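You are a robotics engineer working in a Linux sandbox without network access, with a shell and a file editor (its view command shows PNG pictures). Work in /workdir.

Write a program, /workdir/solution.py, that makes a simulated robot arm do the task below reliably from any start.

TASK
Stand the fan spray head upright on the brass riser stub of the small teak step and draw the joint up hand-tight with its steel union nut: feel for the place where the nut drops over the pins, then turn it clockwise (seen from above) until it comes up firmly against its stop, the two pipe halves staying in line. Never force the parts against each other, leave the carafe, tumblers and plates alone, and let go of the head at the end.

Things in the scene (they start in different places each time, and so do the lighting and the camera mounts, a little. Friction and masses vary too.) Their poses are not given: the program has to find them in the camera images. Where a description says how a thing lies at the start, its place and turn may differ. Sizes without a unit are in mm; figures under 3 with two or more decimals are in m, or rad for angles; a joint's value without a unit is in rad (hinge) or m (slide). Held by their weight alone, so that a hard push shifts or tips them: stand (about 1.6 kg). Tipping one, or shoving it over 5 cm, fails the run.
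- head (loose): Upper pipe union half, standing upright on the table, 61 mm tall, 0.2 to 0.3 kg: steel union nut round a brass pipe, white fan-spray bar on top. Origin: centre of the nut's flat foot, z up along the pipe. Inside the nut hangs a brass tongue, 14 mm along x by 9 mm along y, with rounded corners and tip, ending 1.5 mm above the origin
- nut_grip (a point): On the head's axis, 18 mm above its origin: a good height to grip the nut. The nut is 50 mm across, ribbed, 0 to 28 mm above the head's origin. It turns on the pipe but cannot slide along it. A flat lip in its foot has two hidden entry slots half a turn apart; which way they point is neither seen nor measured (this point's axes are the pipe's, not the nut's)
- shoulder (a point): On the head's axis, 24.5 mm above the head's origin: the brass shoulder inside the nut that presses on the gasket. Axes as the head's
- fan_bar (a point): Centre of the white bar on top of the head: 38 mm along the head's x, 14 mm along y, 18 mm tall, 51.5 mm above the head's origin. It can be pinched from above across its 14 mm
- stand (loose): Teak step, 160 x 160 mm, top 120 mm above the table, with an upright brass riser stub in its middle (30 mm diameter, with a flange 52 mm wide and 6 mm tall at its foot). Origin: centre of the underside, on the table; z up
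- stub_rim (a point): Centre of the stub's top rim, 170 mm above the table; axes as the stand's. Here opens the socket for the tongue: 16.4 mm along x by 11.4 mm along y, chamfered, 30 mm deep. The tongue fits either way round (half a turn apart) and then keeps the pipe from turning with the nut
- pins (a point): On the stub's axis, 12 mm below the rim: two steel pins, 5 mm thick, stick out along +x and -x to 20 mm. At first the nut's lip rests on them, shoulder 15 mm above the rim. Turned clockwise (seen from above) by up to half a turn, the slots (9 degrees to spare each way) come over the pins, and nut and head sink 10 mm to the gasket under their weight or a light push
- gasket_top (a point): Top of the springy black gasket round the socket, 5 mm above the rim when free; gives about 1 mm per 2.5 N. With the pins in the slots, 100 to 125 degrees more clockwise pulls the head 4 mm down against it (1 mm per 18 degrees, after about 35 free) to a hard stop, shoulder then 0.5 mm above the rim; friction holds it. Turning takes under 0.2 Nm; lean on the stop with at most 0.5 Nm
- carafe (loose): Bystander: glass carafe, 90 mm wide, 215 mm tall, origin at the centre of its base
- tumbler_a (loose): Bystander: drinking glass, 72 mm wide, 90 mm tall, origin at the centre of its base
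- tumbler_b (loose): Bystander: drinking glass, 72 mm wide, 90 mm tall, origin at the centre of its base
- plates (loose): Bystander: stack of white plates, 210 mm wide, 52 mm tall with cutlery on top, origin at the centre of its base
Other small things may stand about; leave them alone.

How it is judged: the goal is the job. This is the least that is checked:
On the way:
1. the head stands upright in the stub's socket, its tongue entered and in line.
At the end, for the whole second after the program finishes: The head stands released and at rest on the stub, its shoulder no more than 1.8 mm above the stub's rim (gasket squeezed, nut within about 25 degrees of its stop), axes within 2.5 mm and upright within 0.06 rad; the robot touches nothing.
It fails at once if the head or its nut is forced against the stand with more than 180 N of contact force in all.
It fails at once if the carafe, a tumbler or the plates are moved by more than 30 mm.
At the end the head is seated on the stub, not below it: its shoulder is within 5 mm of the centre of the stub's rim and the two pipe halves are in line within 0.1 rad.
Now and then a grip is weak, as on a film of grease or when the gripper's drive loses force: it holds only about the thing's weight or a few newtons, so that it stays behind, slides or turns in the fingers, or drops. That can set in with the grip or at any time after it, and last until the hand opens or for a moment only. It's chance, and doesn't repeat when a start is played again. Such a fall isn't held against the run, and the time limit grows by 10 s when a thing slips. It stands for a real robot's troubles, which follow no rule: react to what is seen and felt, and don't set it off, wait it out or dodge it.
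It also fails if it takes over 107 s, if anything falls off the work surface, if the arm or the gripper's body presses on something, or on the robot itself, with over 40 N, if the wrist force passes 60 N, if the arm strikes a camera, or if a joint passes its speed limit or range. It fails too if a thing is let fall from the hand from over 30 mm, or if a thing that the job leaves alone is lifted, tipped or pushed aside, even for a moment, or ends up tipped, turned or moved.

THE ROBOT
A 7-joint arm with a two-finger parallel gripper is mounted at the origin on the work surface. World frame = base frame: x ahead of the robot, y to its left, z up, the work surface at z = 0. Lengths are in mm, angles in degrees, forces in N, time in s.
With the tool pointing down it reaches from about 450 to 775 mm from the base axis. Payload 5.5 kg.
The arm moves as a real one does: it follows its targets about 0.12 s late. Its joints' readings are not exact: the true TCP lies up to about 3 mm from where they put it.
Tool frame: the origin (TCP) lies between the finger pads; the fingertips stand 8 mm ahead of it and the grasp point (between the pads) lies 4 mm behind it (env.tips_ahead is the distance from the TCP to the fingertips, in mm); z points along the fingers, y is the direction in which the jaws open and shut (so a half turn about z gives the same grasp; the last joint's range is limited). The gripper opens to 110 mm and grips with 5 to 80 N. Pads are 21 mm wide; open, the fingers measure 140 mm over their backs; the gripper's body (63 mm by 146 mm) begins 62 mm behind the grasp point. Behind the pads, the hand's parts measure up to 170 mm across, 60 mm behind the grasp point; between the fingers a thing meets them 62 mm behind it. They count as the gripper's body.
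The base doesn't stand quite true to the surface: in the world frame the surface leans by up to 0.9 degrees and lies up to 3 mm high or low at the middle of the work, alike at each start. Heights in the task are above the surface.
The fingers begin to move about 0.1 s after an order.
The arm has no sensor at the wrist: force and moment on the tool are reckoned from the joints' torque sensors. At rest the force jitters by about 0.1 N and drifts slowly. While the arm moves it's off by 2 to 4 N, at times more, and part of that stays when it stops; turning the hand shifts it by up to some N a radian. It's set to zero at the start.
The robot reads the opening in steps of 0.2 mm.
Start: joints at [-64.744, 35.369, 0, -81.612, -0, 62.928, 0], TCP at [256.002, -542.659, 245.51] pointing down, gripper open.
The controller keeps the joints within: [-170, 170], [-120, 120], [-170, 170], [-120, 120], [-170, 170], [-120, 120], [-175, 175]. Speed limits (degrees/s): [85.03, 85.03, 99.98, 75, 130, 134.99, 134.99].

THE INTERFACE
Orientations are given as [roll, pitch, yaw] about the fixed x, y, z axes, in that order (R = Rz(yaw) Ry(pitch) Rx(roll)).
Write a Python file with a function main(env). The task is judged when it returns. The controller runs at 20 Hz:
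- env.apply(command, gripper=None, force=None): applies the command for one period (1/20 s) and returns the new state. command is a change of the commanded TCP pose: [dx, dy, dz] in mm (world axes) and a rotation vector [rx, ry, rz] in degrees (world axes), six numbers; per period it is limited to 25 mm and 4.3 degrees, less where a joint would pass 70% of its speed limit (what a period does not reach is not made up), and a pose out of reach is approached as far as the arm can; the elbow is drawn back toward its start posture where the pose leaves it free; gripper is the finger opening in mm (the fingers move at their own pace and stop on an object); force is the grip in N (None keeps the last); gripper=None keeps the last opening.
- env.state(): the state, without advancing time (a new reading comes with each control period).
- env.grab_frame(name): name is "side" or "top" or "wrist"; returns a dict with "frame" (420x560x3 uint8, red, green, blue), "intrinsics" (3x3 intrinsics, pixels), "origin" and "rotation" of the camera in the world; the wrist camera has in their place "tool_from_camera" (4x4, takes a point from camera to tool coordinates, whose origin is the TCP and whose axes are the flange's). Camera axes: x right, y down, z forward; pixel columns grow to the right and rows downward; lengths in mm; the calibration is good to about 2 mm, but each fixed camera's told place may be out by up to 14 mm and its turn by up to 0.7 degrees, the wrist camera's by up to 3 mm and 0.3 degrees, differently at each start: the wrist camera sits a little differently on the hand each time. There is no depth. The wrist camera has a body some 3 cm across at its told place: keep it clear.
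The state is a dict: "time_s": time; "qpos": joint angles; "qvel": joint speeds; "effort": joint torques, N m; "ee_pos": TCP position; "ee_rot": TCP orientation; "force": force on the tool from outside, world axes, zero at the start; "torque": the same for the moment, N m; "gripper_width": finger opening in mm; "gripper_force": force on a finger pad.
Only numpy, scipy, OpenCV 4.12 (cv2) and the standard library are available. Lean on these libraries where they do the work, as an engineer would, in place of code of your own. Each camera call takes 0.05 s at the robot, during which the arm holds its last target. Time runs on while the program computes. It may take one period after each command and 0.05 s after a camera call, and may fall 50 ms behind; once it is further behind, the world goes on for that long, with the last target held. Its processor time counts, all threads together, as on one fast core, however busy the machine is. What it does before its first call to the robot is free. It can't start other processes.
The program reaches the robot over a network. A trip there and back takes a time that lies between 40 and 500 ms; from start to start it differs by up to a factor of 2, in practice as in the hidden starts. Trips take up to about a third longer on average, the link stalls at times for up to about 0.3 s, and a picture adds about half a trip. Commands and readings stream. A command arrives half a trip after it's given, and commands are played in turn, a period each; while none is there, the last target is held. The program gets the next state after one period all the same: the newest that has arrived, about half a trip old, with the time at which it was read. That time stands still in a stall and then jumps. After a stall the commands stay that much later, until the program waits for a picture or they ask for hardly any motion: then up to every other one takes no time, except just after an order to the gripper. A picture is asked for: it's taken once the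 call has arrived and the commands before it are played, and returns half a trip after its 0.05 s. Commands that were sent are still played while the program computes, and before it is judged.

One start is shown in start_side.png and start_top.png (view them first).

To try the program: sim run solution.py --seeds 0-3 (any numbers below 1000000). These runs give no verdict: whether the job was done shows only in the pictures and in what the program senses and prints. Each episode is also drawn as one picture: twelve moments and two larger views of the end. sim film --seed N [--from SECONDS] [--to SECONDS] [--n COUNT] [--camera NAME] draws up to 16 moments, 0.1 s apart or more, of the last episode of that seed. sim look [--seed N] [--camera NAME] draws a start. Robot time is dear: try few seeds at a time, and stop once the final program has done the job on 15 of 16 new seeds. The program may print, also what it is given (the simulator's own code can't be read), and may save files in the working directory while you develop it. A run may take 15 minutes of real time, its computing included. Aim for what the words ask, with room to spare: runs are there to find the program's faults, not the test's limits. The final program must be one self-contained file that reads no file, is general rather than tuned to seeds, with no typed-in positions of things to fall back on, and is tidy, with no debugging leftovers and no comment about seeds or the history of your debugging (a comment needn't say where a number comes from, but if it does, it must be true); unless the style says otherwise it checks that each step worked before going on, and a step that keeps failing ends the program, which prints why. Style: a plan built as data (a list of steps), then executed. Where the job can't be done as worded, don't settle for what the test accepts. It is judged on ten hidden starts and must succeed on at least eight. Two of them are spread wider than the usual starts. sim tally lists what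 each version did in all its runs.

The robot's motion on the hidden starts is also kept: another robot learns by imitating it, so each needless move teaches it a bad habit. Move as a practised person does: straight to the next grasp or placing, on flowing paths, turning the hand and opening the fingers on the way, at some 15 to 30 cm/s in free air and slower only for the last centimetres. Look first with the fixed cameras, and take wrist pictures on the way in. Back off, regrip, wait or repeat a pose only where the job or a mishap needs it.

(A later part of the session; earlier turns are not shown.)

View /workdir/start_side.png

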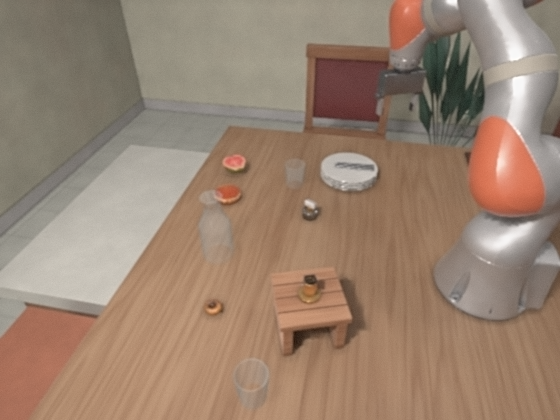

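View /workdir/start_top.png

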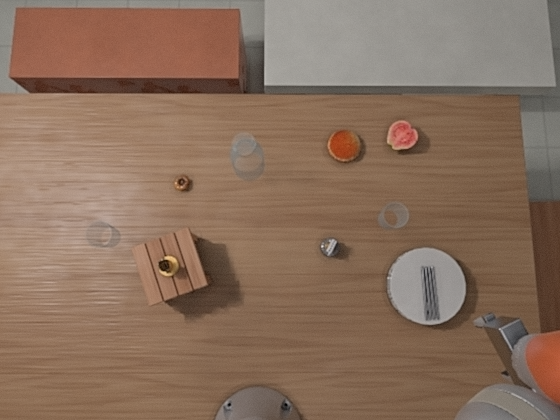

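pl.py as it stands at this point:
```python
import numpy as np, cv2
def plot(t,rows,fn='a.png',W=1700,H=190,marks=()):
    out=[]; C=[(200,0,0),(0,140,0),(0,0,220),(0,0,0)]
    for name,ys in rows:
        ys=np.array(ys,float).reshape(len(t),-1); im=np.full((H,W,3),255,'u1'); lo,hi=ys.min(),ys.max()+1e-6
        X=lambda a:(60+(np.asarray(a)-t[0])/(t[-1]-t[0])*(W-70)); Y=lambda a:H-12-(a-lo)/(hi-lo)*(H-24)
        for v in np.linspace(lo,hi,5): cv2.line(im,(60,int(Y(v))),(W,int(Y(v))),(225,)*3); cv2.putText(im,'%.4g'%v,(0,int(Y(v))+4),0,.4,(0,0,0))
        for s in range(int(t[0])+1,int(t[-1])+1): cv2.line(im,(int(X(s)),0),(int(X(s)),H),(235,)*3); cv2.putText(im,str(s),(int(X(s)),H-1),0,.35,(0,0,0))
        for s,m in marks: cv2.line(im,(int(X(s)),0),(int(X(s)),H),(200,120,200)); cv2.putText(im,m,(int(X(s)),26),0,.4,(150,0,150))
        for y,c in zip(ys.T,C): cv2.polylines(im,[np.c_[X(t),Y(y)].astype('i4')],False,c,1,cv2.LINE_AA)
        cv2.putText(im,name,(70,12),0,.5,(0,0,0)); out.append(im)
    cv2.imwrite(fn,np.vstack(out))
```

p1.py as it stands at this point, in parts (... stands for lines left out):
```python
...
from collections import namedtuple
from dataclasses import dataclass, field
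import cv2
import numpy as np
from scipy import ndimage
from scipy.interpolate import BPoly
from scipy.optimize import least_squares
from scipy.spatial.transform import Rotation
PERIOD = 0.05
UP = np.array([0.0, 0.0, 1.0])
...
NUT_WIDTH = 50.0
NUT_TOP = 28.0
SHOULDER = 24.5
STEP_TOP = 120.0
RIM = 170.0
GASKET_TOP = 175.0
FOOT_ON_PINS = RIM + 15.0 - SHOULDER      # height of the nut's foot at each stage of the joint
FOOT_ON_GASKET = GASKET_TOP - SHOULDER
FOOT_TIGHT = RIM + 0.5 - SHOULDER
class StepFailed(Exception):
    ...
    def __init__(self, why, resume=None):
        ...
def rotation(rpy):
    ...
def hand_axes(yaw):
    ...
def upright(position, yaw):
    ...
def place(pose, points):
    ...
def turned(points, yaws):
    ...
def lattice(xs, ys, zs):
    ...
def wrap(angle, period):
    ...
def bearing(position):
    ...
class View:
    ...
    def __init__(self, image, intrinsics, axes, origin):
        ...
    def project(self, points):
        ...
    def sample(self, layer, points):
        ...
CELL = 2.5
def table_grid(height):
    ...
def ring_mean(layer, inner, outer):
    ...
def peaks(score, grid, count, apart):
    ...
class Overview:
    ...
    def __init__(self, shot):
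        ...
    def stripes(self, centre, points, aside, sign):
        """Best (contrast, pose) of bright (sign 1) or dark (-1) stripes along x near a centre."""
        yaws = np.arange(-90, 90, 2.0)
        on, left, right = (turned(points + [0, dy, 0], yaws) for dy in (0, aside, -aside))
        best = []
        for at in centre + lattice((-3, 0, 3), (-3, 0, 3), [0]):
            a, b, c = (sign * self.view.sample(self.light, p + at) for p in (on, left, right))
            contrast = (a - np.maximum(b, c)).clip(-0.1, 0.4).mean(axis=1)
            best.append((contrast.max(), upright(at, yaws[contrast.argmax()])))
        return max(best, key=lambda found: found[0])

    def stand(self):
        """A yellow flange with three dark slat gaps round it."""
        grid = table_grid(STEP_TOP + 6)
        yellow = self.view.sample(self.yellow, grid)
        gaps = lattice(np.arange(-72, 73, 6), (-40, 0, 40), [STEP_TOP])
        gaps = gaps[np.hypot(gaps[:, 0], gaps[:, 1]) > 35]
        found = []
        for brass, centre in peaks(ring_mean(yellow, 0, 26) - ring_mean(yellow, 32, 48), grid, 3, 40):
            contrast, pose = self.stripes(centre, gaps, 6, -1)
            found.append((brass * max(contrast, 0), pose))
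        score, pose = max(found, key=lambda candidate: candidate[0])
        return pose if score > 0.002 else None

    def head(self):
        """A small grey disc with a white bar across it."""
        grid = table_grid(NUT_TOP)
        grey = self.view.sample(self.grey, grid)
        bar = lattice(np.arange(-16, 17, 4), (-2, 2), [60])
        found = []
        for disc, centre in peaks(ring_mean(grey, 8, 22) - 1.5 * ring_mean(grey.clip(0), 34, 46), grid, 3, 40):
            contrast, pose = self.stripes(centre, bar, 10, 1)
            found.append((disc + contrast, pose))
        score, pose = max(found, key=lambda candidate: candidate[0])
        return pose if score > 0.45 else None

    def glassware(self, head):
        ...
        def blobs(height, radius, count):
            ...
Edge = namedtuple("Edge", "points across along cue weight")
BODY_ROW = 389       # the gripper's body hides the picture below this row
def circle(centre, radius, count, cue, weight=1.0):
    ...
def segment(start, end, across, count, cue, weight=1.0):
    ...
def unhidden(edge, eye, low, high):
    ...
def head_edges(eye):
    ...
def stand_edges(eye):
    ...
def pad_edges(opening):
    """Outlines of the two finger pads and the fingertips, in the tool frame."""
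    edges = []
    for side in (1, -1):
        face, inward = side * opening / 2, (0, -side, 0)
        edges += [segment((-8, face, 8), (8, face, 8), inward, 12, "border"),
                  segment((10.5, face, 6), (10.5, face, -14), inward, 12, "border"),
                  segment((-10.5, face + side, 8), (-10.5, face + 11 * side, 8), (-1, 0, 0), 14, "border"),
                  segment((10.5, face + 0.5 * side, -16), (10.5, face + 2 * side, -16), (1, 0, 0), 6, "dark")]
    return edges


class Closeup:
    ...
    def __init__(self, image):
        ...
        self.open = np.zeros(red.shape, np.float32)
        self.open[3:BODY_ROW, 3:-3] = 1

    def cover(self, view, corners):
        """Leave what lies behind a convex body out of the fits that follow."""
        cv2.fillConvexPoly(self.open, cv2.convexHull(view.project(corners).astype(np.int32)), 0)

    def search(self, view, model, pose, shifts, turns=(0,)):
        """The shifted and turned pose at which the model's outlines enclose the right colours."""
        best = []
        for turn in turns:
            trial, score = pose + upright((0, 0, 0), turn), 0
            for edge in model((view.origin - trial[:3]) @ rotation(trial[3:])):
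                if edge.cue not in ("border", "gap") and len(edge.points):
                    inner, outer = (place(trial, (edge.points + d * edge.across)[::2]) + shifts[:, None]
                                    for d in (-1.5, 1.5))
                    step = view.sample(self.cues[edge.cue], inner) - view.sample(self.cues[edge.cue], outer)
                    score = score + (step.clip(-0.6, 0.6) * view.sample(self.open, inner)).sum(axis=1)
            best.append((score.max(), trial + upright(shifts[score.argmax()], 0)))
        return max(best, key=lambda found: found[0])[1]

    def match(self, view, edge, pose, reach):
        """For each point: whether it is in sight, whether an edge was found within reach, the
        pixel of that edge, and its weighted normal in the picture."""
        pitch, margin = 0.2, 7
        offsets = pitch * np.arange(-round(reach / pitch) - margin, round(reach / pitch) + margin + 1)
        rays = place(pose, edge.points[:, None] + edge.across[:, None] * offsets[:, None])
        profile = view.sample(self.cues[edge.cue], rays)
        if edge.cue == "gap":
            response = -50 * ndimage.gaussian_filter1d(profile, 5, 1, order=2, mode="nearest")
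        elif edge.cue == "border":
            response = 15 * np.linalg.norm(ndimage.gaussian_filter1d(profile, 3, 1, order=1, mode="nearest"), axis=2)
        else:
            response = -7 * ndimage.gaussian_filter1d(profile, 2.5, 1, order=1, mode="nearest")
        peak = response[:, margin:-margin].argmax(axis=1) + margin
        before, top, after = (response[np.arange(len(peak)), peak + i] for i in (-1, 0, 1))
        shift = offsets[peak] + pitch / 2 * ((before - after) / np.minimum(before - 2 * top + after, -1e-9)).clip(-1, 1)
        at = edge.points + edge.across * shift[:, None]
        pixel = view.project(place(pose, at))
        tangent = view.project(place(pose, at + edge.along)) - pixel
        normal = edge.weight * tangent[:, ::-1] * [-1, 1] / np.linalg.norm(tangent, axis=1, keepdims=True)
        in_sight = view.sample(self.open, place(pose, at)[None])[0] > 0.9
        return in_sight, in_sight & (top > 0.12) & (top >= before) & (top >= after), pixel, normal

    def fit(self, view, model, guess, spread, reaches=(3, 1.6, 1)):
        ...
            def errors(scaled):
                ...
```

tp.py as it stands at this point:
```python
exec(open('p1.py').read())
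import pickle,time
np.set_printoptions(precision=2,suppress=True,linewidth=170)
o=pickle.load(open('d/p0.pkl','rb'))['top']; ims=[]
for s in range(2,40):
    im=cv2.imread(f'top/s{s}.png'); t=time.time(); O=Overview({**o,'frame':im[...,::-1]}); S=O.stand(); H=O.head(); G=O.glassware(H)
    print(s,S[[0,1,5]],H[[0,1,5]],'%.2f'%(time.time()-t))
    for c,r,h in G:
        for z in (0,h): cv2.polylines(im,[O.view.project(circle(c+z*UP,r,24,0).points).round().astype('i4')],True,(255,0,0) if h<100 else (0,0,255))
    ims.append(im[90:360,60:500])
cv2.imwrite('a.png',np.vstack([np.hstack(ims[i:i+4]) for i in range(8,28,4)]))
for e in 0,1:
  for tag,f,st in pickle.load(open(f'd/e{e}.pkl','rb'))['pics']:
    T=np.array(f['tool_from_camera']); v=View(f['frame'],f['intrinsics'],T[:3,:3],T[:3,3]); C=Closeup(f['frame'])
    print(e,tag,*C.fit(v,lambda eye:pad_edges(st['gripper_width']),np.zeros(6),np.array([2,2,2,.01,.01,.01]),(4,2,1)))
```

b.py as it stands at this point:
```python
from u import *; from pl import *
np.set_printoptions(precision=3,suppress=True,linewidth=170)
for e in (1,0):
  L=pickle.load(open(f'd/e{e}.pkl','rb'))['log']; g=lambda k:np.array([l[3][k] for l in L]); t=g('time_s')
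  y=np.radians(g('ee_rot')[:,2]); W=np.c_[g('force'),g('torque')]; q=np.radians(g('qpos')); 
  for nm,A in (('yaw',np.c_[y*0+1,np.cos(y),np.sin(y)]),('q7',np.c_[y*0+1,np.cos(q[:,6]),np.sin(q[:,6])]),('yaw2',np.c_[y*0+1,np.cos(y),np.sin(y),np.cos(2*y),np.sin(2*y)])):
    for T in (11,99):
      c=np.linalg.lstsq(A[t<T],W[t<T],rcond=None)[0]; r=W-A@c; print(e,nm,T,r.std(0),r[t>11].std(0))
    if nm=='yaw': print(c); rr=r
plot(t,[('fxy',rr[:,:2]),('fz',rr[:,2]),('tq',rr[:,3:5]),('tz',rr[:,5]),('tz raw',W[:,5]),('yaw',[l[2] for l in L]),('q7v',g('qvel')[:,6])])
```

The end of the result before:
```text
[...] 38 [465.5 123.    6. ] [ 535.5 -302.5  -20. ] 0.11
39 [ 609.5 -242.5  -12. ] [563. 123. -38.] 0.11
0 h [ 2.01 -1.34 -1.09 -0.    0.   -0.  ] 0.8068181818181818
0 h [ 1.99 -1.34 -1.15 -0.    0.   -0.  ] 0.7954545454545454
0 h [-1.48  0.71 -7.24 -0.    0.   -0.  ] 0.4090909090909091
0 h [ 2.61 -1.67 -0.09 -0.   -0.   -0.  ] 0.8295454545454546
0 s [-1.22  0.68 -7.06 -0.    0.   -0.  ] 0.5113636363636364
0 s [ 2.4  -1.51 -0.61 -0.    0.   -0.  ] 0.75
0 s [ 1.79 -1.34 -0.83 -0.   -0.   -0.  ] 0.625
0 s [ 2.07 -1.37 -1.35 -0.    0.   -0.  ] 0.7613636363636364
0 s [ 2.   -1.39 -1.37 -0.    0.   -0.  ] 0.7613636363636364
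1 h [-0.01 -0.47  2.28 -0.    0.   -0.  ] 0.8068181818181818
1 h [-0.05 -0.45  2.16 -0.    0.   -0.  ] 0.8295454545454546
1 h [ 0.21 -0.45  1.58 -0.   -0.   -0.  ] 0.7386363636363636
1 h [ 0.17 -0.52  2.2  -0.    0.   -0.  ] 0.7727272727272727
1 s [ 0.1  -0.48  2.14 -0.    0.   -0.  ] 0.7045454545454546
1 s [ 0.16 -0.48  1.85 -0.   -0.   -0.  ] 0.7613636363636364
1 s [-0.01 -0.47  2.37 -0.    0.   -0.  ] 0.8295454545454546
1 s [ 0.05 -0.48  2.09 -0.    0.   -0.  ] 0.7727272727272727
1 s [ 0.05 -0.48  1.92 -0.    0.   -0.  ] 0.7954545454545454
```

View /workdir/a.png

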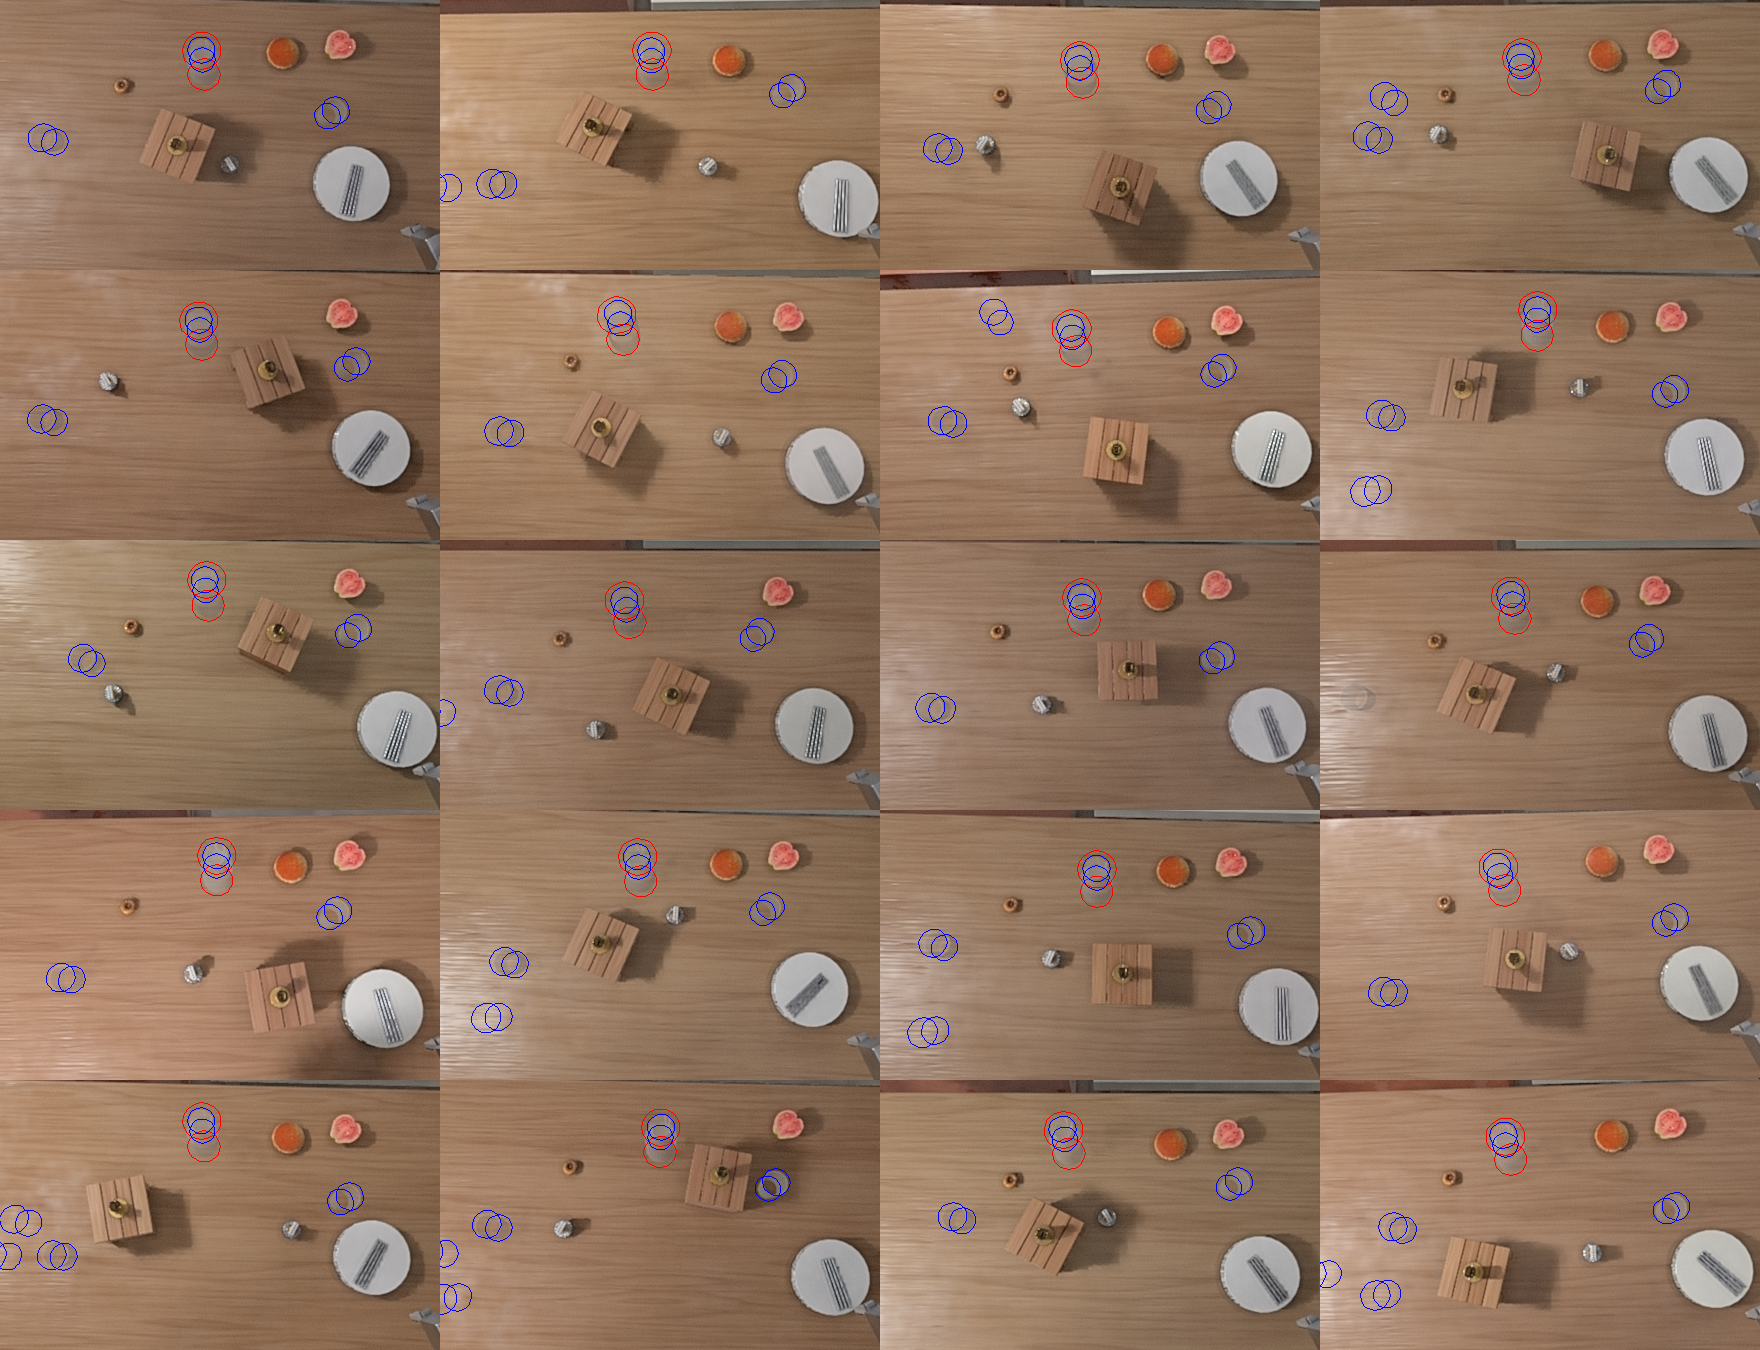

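```bash
cd /workdir; python3 - <<'E'
s=open('p1.py').read()
s=s.replace('''            a, b, c = (sign * self.view.sample(self.light, p + at) for p in (on, left, right))
            contrast = (a - np.maximum(b, c)).clip(-0.1, 0.4).mean(axis=1)''','''            a, b, c = (sign * self.view.sample(self.light, p + at).mean(axis=1) for p in (on, left, right))
            contrast = a - (b + c) / 2''')
s=s.replace('''        gaps = gaps[np.hypot''','''        gaps = gaps[np.hypot''').replace("(-2, 2), [60])","(-4, 0, 4), [60])").replace("self.stripes(centre, bar, 10, 1)","self.stripes(centre, bar, 13, 1)")
a=s.index("    def search(");b=s.index("    def match(")
s=s[:a]+'''    def search(self, view, model, pose, shifts, turns=(0,), gap=1.5):
        """The shifted and turned pose at which the picture changes most across the model's outlines."""
        best = []
        for turn in turns:
            trial, score = pose + upright((0, 0, 0), turn), 0
            for edge in model((view.origin - trial[:3]) @ rotation(trial[3:])):
                if edge.cue != "gap" and len(edge.points):
                    inner, outer = (place(trial, (edge.points + d * edge.across)[::2]) + shifts[:, None]
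                                    for d in (-gap, gap))
                    step = view.sample(self.cues[edge.cue], inner) - view.sample(self.cues[edge.cue], outer)
                    if edge.cue == "border":
                        step = np.linalg.norm(step, axis=2)
                    score = score + edge.weight * (step.clip(-0.6, 0.6) * view.sample(self.open, inner)).sum(axis=1)
            best.append((score.max(), trial + upright(shifts[score.argmax()], 0)))
        return max(best, key=lambda found: found[0])[1]

'''+s[b:]
s=s.replace('''(1, 0, 0), 6, "dark")]''','''(1, 0, 0), 6, "dark"),
                  segment((-8, face + 2.6 * side, -16), (8, face + 2.6 * side, -16), (0, side, 0), 12, "dark")]''')
open('p1.py','w').write(s)
s=open('tp.py').read()
s=s.replace("print(e,tag,*C.fit(v,lambda eye:pad_edges(st['gripper_width']),np.zeros(6),np.array([2,2,2,.01,.01,.01]),(4,2,1)))","""m=lambda eye:pad_edges(st['gripper_width']); t=time.time(); g=np.arange(-4,4.1,.8); p=C.search(v,m,np.zeros(6),lattice(g,g,g[::2]),gap=.7)
    print(e,tag,p[:3],*C.fit(v,m,p,np.array([2,2,2,.01,.01,.01]),(1.2,.8)),time.time()-t)""").replace("print(s,S[[0,1,5]],H[[0,1,5]],'%.2f'%(time.time()-t))","print(s,S[5],H[5],end=' | ')")
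open('tp.py','w').write(s)
E
python3 tp.py
cat > p2.py <<'E'

# ---------------------------------------------------------------- the arm

SPEED = 270.0        # mm/s in free air
TURN_SPEED = 78.0    # degrees/s
RAMP = 0.45          # s to get up to speed
WRIST_RANGE = 168.0  # how far the last joint is taken either way
OPENING = 76.0


def curve(corners, count=80):
    """Evenly spaced points on the Bezier curve with these control points, and its length."""
    points = BPoly(np.asarray(corners, float)[:, None], [0, 1])(np.linspace(0, 1, 200))
    run = np.r_[0, np.cumsum(np.linalg.norm(np.diff(points, axis=0), axis=1))]
    even = np.linspace(0, run[-1], count)
    return np.stack([np.interp(even, run, axis) for axis in points.T], axis=1), run[-1]


def eased(duration):
    """Progress from 0 to 1 per period, for a move that would take `duration` at full speed."""
    cruise = max(duration, 0.25)
    speed = np.convolve(np.ones(int(np.ceil(cruise / PERIOD))),
                        np.hanning(int(min(RAMP, cruise) / PERIOD) + 2)[1:-1])
    return np.cumsum(speed) / speed.sum()


class Arm:
    """Keeps the commanded pose of the hand, which always points down, and reads its senses."""

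    def __init__(self, env):
        self.env = env
        self.state = env.state()
        self.position = np.array(self.state["ee_pos"], float)
        self.yaw = float(self.state["ee_rot"][2])
        self.axes = rotation(self.state["ee_rot"])
        self.free_readings = []
        self.bias = np.zeros((3, 4))

    def step(self, position, yaw, gripper=None, force=None):
        axes = hand_axes(yaw)
        turn = Rotation.from_matrix(axes @ self.axes.T).as_rotvec(degrees=True)
        self.state = self.env.apply(np.r_[position - self.position, turn], gripper=gripper, force=force)
        self.position, self.yaw, self.axes = np.array(position, float), yaw, axes

    def hold(self, seconds, **grip):
        for _ in range(round(seconds / PERIOD)):
            self.step(self.position, self.yaw, **grip)

    def travel(self, corners, yaw=None, speed=SPEED, turn_within=(0, 1), watch=None, **grip):
        """Flow along the curve through free air, turning the hand over the given part of it."""
        path, length = curve([self.position, *corners])
        start, turn = self.yaw, 0 if yaw is None else yaw - self.yaw
        progress = eased(max(length / speed, abs(turn) / TURN_SPEED / np.ptp(turn_within)))
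        turning = ndimage.gaussian_filter1d(np.pad(np.interp(progress, turn_within, (0, 1)), 8, "edge"), 2)[8:-8]
        turning[-1] = 1
        for along, turned_by in zip(progress, turning):
            at = [np.interp(along, np.linspace(0, 1, len(path)), axis) for axis in path.T]
            self.step(np.array(at), start + turn * turned_by, **grip)
            grip = {}
            self.free_readings.append((self.harmonics(), self.reading()))
            if watch:
                watch()

    def measured_yaw(self):
        return self.yaw + wrap(self.state["ee_rot"][2] - self.yaw, 360)

    def harmonics(self):
        yaw = np.radians(self.state["ee_rot"][2])
        return np.array([1, np.cos(yaw), np.sin(yaw)])

    def reading(self):
        return np.r_[self.state["force"], self.state["torque"][2]]

    def learn_bias(self):
        """The force readings shift with the hand's yaw; fit that from the travels made so far."""
        terms, readings = map(np.array, zip(*self.free_readings))
        self.bias = np.linalg.lstsq(terms, readings, rcond=None)[0]
        self.bias[:, 2] = 0

    def tare(self, readings):
        self.bias[0] += np.mean(readings, axis=0)

    def felt(self):
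        """Force (x, y, z) and moment about z on the hand, less the bias."""
        return self.reading() - self.harmonics() @ self.bias

    def picture(self):
        """A wrist picture with the arm at rest."""
        self.hold(0.15)
        shot = self.env.grab_frame("wrist")
        self.state = self.env.state()
        return shot

E
cat > dev.py <<'E'

import pickle as _pk, os as _os
np.set_printoptions(precision=2,suppress=True,linewidth=170)
_LOG=[];_PICS=[];_TAG=['']
class _Env:
    def __init__(s,e): s.e=e; s.tips_ahead=e.tips_ahead
    def state(s): return s.e.state()
    def apply(s,*a,**k): return s.e.apply(*a,**k)
    def grab_frame(s,n):
        f=s.e.grab_frame(n); _PICS.append((n,f,s.e.state(),_TAG[0])); return f
_step=Arm.step
def _s(self,*a,**k):
    _step(self,*a,**k); _LOG.append((_TAG[0],self.position,self.yaw,self.state,self.felt()))
Arm.step=_s
_main=main
def main(env):
    try: _main(_Env(env))
    finally:
        i=0
        while _os.path.exists(f'd/r{i}.pkl'): i+=1
        _pk.dump(dict(log=_LOG,pics=_PICS),open(f'd/r{i}.pkl','wb')); print('saved r%d'%i)
E
cat > e2.py <<'E'
def main(env):
    a=Arm(env); O=Overview(env.grab_frame('top')); S=O.stand(); H=O.head(); print(S,H)
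    iy=bearing(S)+180+160; gy=iy-wrap(S[5]-H[5],180)
    gy=min(gy,bearing(H)+180+165); iy=gy+wrap(S[5]-H[5],180)
    a.travel([H[:3]+250*UP,H[:3]+150*UP],gy,gripper=OPENING)
    f=a.picture(); st=a.state; print(st['ee_pos']-a.position,st['qpos'])
    T=np.array(f['tool_from_camera']); v=View(f['frame'],f['intrinsics'],T[:3,:3],T[:3,3]); C=Closeup(f['frame'])
    m=lambda eye:pad_edges(st['gripper_width']); g=np.arange(-4,4.1,.8); p=C.search(v,m,np.zeros(6),lattice(g,g,g[::2]),gap=.7)
    p,q=C.fit(v,m,p,np.array([2,2,2,.01,.01,.01]),(1.2,.8)); print('pads',p,q); eye=T[:3,3]-p[:3]
    def wv(f,st):
        R=rotation(st['ee_rot']); return View(f['frame'],f['intrinsics'],R@T[:3,:3],st['ee_pos']+R@eye)
    v=wv(f,st); g=np.arange(-30,31,2); H=C.search(v,head_edges,H,lattice(g,g,[0])); H,q=C.fit(v,head_edges,H,np.array([20,20,5,.5,.5,10])); print('head',H,q)
    a.travel([H[:3]+80*UP,H[:3]+20*UP],speed=200); a.hold(.1); _TAG[0]='grip'
    a.hold(1.2,gripper=30,force=20); print(a.state['gripper_width'],a.state['gripper_force'])
    Hh=np.r_[H[:3]-a.position,H[3:]]; y0=a.yaw; _TAG[0]='carry'
    view=S[:3]+240*UP+hand_axes(iy)@[15,40*np.sign((hand_axes(iy).T@(H-S)[:3])[1]),0]
    a.travel([H[:3]+270*UP,H[:3]+270*UP,view],iy,turn_within=(.3,1))
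    f=a.picture(); st=a.state; v=wv(f,st); C=Closeup(f['frame']); print(st['ee_pos']-a.position,st['qpos'])
    H=np.r_[st['ee_pos']+rotation([0,0,a.yaw-y0])@Hh[:3],Hh[3:]+[0,0,a.yaw-y0]]; H0=H
    H,q=C.fit(v,head_edges,H,np.array([3,3,3,1,1,10])); print('held',H-H0,q,hand_axes(a.yaw).T@(H[:3]-st['ee_pos']))
    C.cover(v,place(H,np.r_[circle(0*UP,27,12,0).points,circle(62*UP,27,12,0).points]))
    for s in (1,-1): C.cover(v,st['ee_pos']+lattice((-12,12),(24*s,42*s),(9,-60))@a.axes.T)
    S=C.search(v,stand_edges,S,lattice(g,g,[0])); S,q=C.fit(v,stand_edges,S,np.array([20,20,5,.5,.5,10])); print('stand',S,q)
    dy=wrap(S[5]-H[5],180); off=rotation([0,0,dy])@(H[:3]-st['ee_pos']); rim=place(S,RIM*UP); goal=rim-off; print(dy,goal)
    a.learn_bias(); a.travel([goal+45*UP,goal+25*UP,goal+10*UP],a.yaw+dy,speed=150); a.picture(); a.tare([a.felt()])
    _TAG[0]='down'
    while a.felt()[2]<4 and a.position[2]>goal[2]-21: a.step(a.position-.15*UP,a.yaw)
    a.hold(.6); print('contact',a.state['ee_pos']-goal,a.position-goal,a.felt())
    if a.position[2]>goal[2]-6: return
    _TAG[0]='turn'; y0=a.yaw
    while y0-a.yaw<320 and a.felt()[3]<.35 and abs(a.felt()[:3]).max()<25:
        a.step(a.position+UP*np.clip((a.felt()[2]-6)*.01,-.2,.2),a.yaw-.6)
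    _TAG[0]='end'; a.hold(.6); print(y0-a.yaw,a.position-goal,a.felt()); a.hold(1,gripper=OPENING); a.picture()
    a.travel([a.position+70*UP]); a.picture()
E
cat p1.py p2.py e2.py dev.py > x.py; sim run x.py --seeds 0
cat > pr.py <<'E'
from pl import *
import pickle,sys
d=pickle.load(open(f'd/r{sys.argv[1]}.pkl','rb')); L=d['log']
t0,t1=(float(sys.argv[2]),float(sys.argv[3])) if len(sys.argv)>2 else (0,999)
L=[l for l in L if t0<=l[3]['time_s']<=t1]
g=lambda k:np.array([l[3][k] for l in L]); t=g('time_s'); F=np.array([l[4] for l in L]); P=np.array([l[1] for l in L]); Y=np.array([l[2] for l in L])
my=Y+(g('ee_rot')[:,2]-Y+180)%360-180
plot(t,[('fxy',F[:,:2]),('fz',F[:,2]),('tz',F[:,3]),('yaw',np.c_[my,Y]),('z',np.c_[g('ee_pos')[:,2],P[:,2]]),('xy',np.c_[P[:,:2]-P[-1,:2],g('ee_pos')[:,:2]-P[-1,:2]]),('w',g('gripper_width')),('gf',g('gripper_force'))],H=165,marks=[(t[i],L[i][0]) for i in range(1,len(L)) if L[i][0]!=L[i-1][0]])
im=[p[1]['frame'] for p in d['pics']]; im+=[im[0]*0]*(-len(im)%3)
cv2.imwrite('b.png',np.vstack([np.hstack(im[i:i+3]) for i in range(0,len(im),3)])[...,::-1])
E
python3 pr.py 0 11 99
```

View /workdir/a.png

View /workdir/b.png

```text
2 -26.0 -14.0 | 3 2.0 2.0 | 4 -26.0 -6.0 | 5 -12.0 -46.0 | 6 -8.0 -4.0 | 7 -18.0 -6.0 | 8 14.0 -30.0 | 9 16.0 30.0 | 10 -22.0 30.0 | 11 -28.0 -44.0 | 12 -20.0 -28.0 | 13 -14.0 -26.0 | 14 18.0 28.0 | 15 -28.0 -32.0 | 16 -8.0 34.0 | 17 -10.0 4.0 | 18 -26.0 12.0 | 19 -26.0 8.0 | 20 0.0 28.0 | 21 -24.0 -24.0 | 22 8.0 18.0 | 23 -24.0 -2.0 | 24 -2.0 -22.0 | 25 -6.0 36.0 | 26 10.0 -30.0 | 27 -12.0 -32.0 | 28 -28.0 30.0 | 29 -12.0 4.0 | 30 6.0 -36.0 | 31 -4.0 -42.0 | 32 -10.0 -4.0 | 33 -16.0 -4.0 | 34 6.0 26.0 | 35 26.0 26.0 | 36 -8.0 26.0 | 37 12.0 -50.0 | 38 6.0 -22.0 | 39 -12.0 -40.0 | 0 h [ 1.6 -1.6 -4. ] [ 1.55 -1.4  -3.92 -0.   -0.   -0.  ] 0.5089285714285714 0.02425837516784668
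0 h [ 0.8 -0.8 -4. ] [ 1.15 -0.94 -2.66 -0.    0.   -0.  ] 0.5535714285714286 0.019318103790283203
0 h [ 0.8 -0.8 -4. ] [ 1.03 -1.31 -4.    0.   -0.    0.  ] 0.5714285714285714 0.019570112228393555
0 h [ 0.8 -0.8 -4. ] [ 1.02 -0.9  -2.87 -0.    0.   -0.  ] 0.5625 0.020041942596435547
0 s [ 0.8 -0.8 -4. ] [ 0.64 -1.31 -4.11 -0.   -0.   -0.  ] 0.4642857142857143 0.021747827529907227
0 s [ 0.8 -0.8 -4. ] [ 1.03 -1.   -3.23 -0.   -0.   -0.  ] 0.49107142857142855 0.027573823928833008
0 s [ 0.8 -1.6 -4. ] [ 1.09 -1.68 -3.31  0.   -0.   -0.  ] 0.42857142857142855 0.021151065826416016
0 s [ 0.8 -1.6 -4. ] [ 1.   -1.4  -3.89  0.   -0.    0.  ] 0.6160714285714286 0.02438497543334961
0 s [ 1.6 -1.6 -4. ] [ 1.15 -1.37 -3.93  0.   -0.    0.  ] 0.6071428571428571 0.02897357940673828
1 h [-0.8 -0.8 -0.8] [-0.24 -0.56 -0.5  -0.    0.   -0.  ] 0.49107142857142855 0.019269466400146484
1 h [-0.8 -0.  -0.8] [-0.56 -0.5  -0.72  0.   -0.   -0.  ] 0.5267857142857143 0.02003765106201172
1 h [-0.8 -0.8 -0.8] [-0.8  -0.48 -0.8   0.   -0.   -0.  ] 0.7142857142857143 0.018208026885986328
1 h [-0.8 -0.  -0.8] [-0.99 -0.45 -0.81  0.   -0.    0.  ] 0.625 0.023307323455810547
1 s [-0.8 -0.  -0.8] [-0.71 -0.47 -0.81  0.   -0.    0.  ] 0.6428571428571429 0.017304420471191406
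1 s [-0.8 -0.  -0.8] [-0.88 -0.46 -0.87  0.   -0.    0.  ] 0.6696428571428571 0.01863551139831543
1 s [-0.  -0.8  2.4] [-0.01 -0.47  2.39 -0.    0.   -0.  ] 0.6517857142857143 0.018284082412719727
1 s [-0.8 -0.8 -0.8] [-0.79 -0.45 -0.77  0.   -0.   -0.  ] 0.5714285714285714 0.021745681762695312
1 s [-0.8 -0.8 -0.8] [-0.67 -0.45 -0.67  0.   -0.    0.  ] 0.5625 0.020885944366455078
seed 0: ran (29.95 s, 0.07 s of it while the program computed)
  peaks (forces smoothed over 0.04 s; joint_speed as a share of its limit): {'wrist_N': 8.98, 'joint_speed': 0.45}
  printed:
    [552.5  93.    0.    0.    0.  -28. ] [ 532.5 -213.     0.     0.     0.    14. ]
    [-0.02  0.03  0.02] [ -40.12   42.51   26.78  -90.54  -22.6    52.4  -148.61]
    pads [ 1.03 -1.03 -3.09 -0.   -0.   -0.  ] 0.5446428571428571
    head [ 530.   -216.06   -1.99   -0.73   -0.1    13.93] 1.0
    50.094 19.99818568242972
    [-0.08 -0.04 -0.1 ] [  5.67  26.5    2.76 -96.98  -1.48  56.57 -92.26]
    held [ 0.58 -0.55 -1.38 -0.26 -0.22  0.39] 0.8160919540229885 [ 0.66 -0.46 21.38]
    stand [546.1   90.14  -5.83   0.24   0.07 -28.17] 0.9469026548672567
    -0.49697277265495643 [545.38  89.98 185.55]
    contact [  0.02   0.06 -11.68] [  0.    0.  -11.9] [-2.55  1.57 11.08  0.05]
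    97.80000000000024 [  0.    0.  -13.3] [-0.16  0.78  8.18  0.24]
    saved r0
seed 0 drawn, picture: /workdir/pics/film_5_0.png
1 run
```

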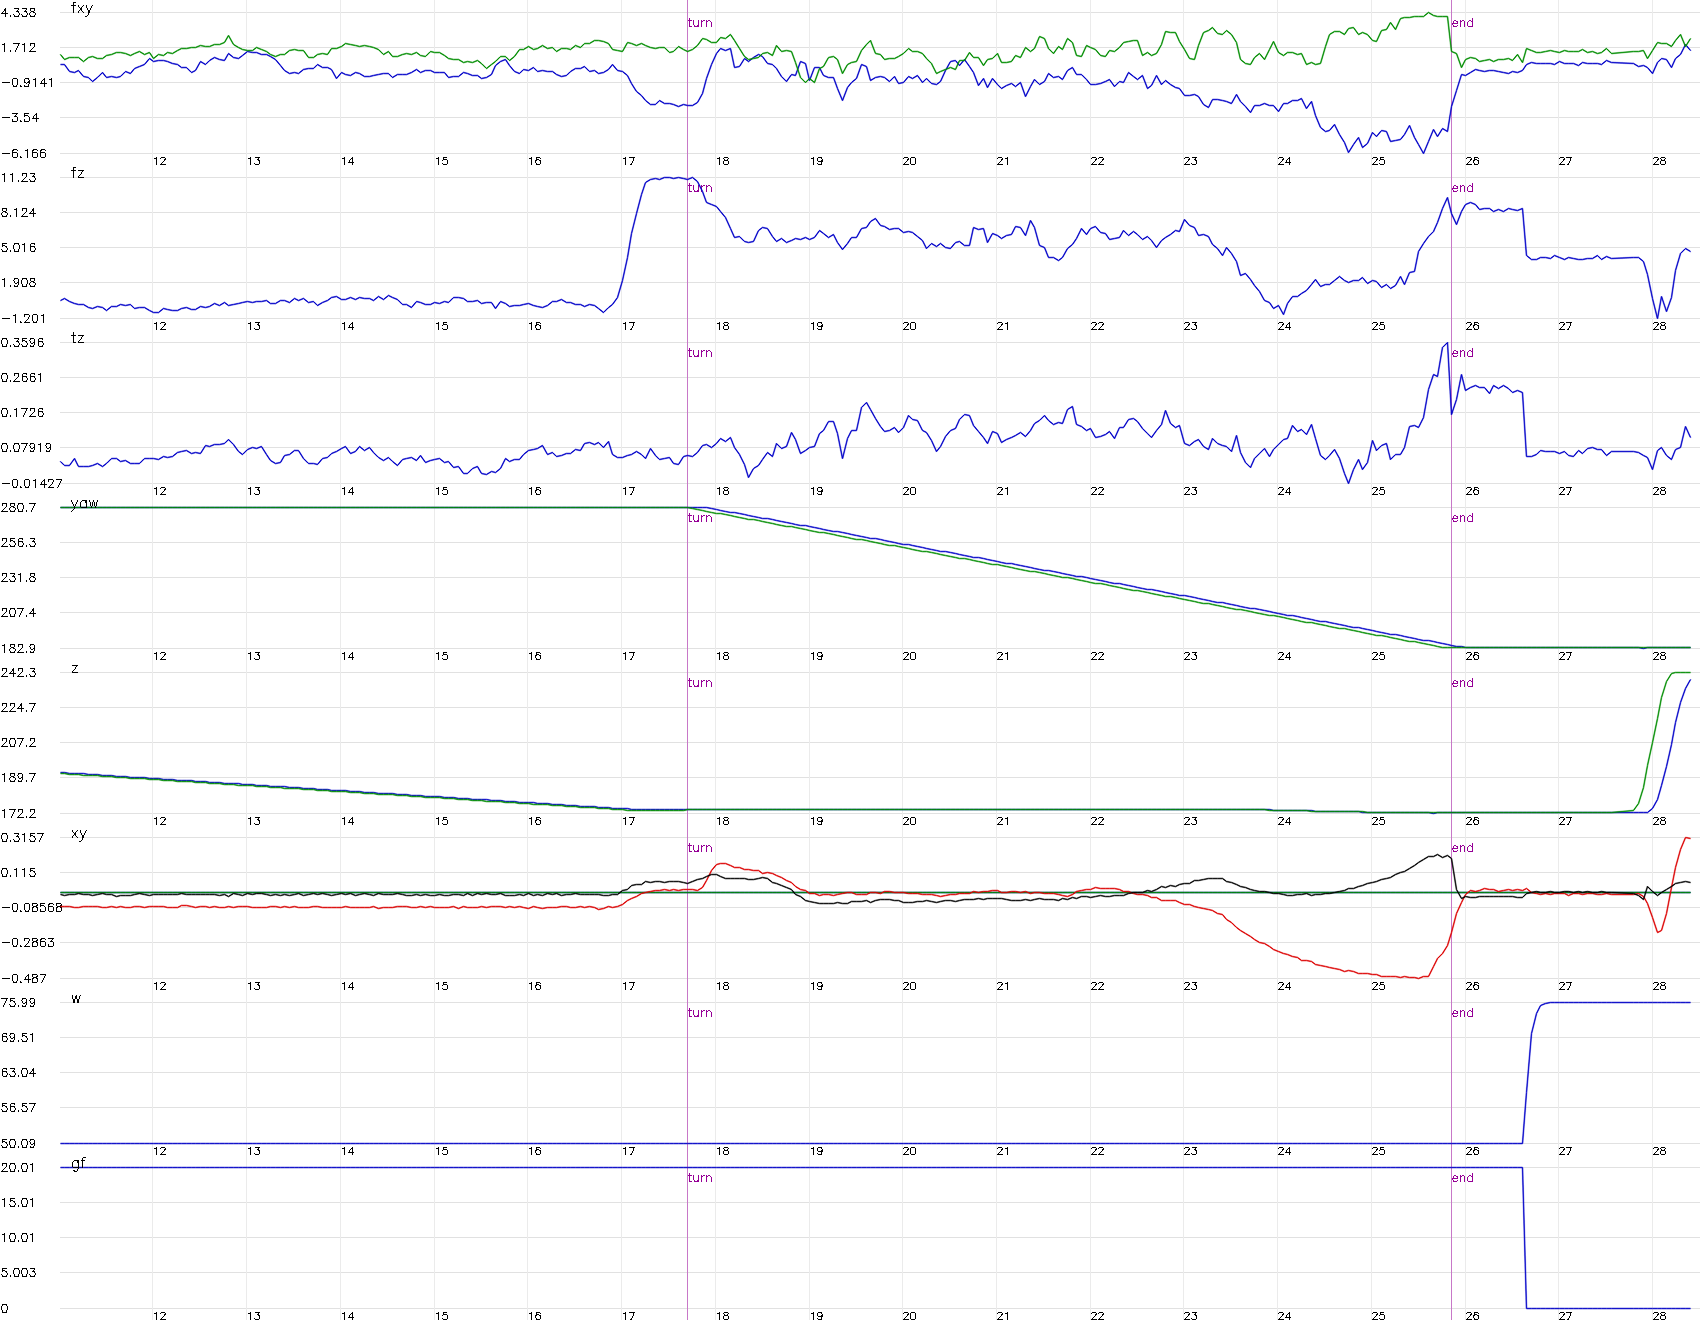

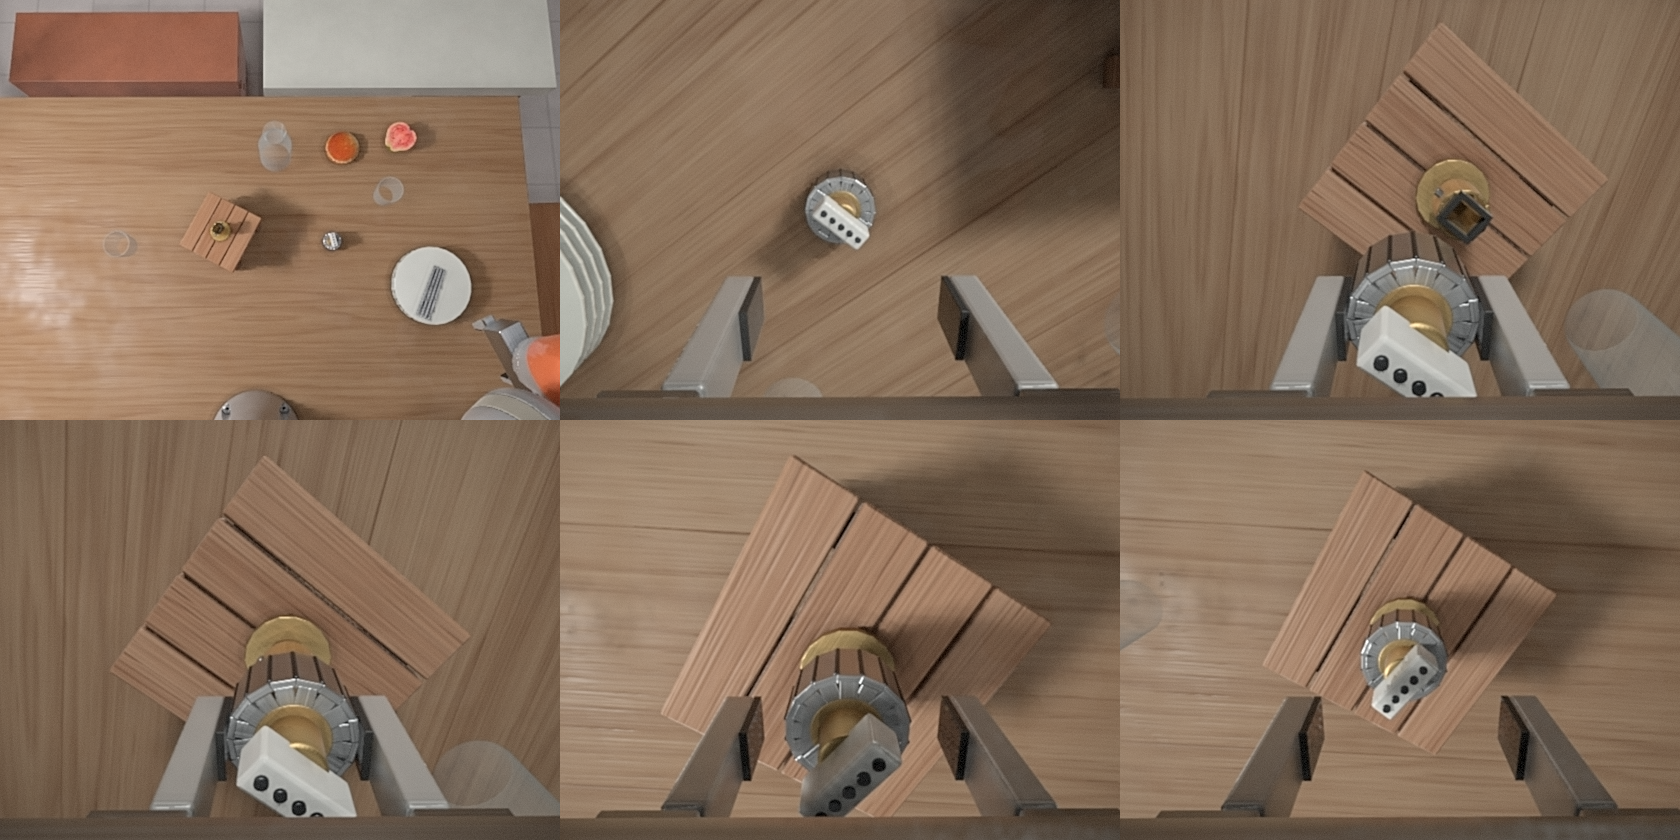

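```bash
cd /workdir; cat > pe.py <<'E'
exec(open('p1.py').read())
import pickle,time
np.set_printoptions(precision=2,suppress=True,linewidth=170)
ims=[]
for e,off in (0,[2,-1.35,-1.1]),(1,[.05,-.48,2.1]):
  for tag,f,st in pickle.load(open(f'd/e{e}.pkl','rb'))['pics'][1:8:2]:
    T=np.array(f['tool_from_camera']); v=View(f['frame'],f['intrinsics'],T[:3,:3],T[:3,3]); C=Closeup(f['frame'])
    p=np.r_[off,0,0,0]; o=[]
    for s in (1,-1):
      y=s*st['gripper_width']/2; I=(0,-s,0)
      E=pad_edges(2*abs(y))[(0 if s>0 else 5):][:5]+[segment((-8,y,-16),(8,y,-16),I,12,'dark'),segment((-10.5,y+2.6*s,6),(-10.5,y+2.6*s,-14),(0,s,0),12,'dark'),segment((-10.5,y+15*s,4),(-10.5,y+15*s,-30),(0,s,0),12,'border')]
      for ed in E:
        _,ok,px,n=C.match(v,ed,p,1.5); d=((px-v.project(place(p,ed.points)))*n).sum(1); sg=((v.project(place(p,ed.points+ed.across))-v.project(place(p,ed.points)))*n).sum(1)
        o.append('%5.2f/%2d'%(np.median((d/sg)[ok]) if ok.any() else 9,ok.sum()))
      o.append('|')
    print(e,*o)
E
python3 pe.py
```

```text
0 -0.06/12  0.03/10 -0.12/14  9.00/ 0  1.04/12 -0.48/12  0.16/12 -0.71/12 |  0.06/12 -0.08/12  0.32/13  1.16/ 2  1.35/11 -0.72/ 7  0.36/12 -0.29/12 |
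0  0.47/11  0.66/11 -0.15/13  9.00/ 0  1.03/12 -0.45/12  0.04/12 -1.18/12 |  0.11/12 -0.12/12  0.25/14  1.03/ 2  1.26/11 -0.73/11  0.23/12 -0.16/12 |
0  0.22/ 9  0.50/11 -0.22/13  9.00/ 0  1.05/12 -0.36/12  0.07/12 -0.86/12 |  0.07/12 -0.07/12 -0.06/13  1.04/ 2  1.23/11 -0.69/11  0.19/12 -0.19/12 |
0 -0.09/11  0.09/11 -0.41/14  1.67/ 1  1.01/12 -0.58/12 -0.15/12 -1.04/12 |  0.07/12 -0.28/11 -0.03/13  0.68/ 2  1.28/12 -1.12/12  0.10/12 -0.64/12 |
1  0.01/12 -0.05/11  0.03/14  9.00/ 0  1.03/12 -0.50/12  0.19/12 -0.69/12 |  0.10/12 -0.06/12  0.28/13  1.59/ 6  1.29/11 -0.63/ 9  0.42/12 -0.23/12 |
1  0.43/12 -0.01/12 -0.18/12  1.69/ 1  1.05/12 -0.53/12  0.12/12 -1.36/12 |  0.08/12 -0.09/12 -0.03/14  1.55/ 6  1.29/11 -0.64/11 -0.04/12 -0.10/12 |
1  0.06/11  0.00/11 -0.23/12  1.61/ 1  1.07/12 -0.56/12  0.09/12 -0.60/10 |  0.06/12 -0.10/12 -0.44/14  1.57/ 6  1.21/11 -0.64/11 -0.13/12 -0.02/12 |
1  0.03/10 -0.04/12 -0.19/14  9.00/ 0  1.06/12 -0.59/12 -0.11/12 -1.36/12 |  0.08/12 -0.11/12  0.11/13  1.56/ 6  1.16/12 -0.67/11  0.15/12 -0.62/12 |
```

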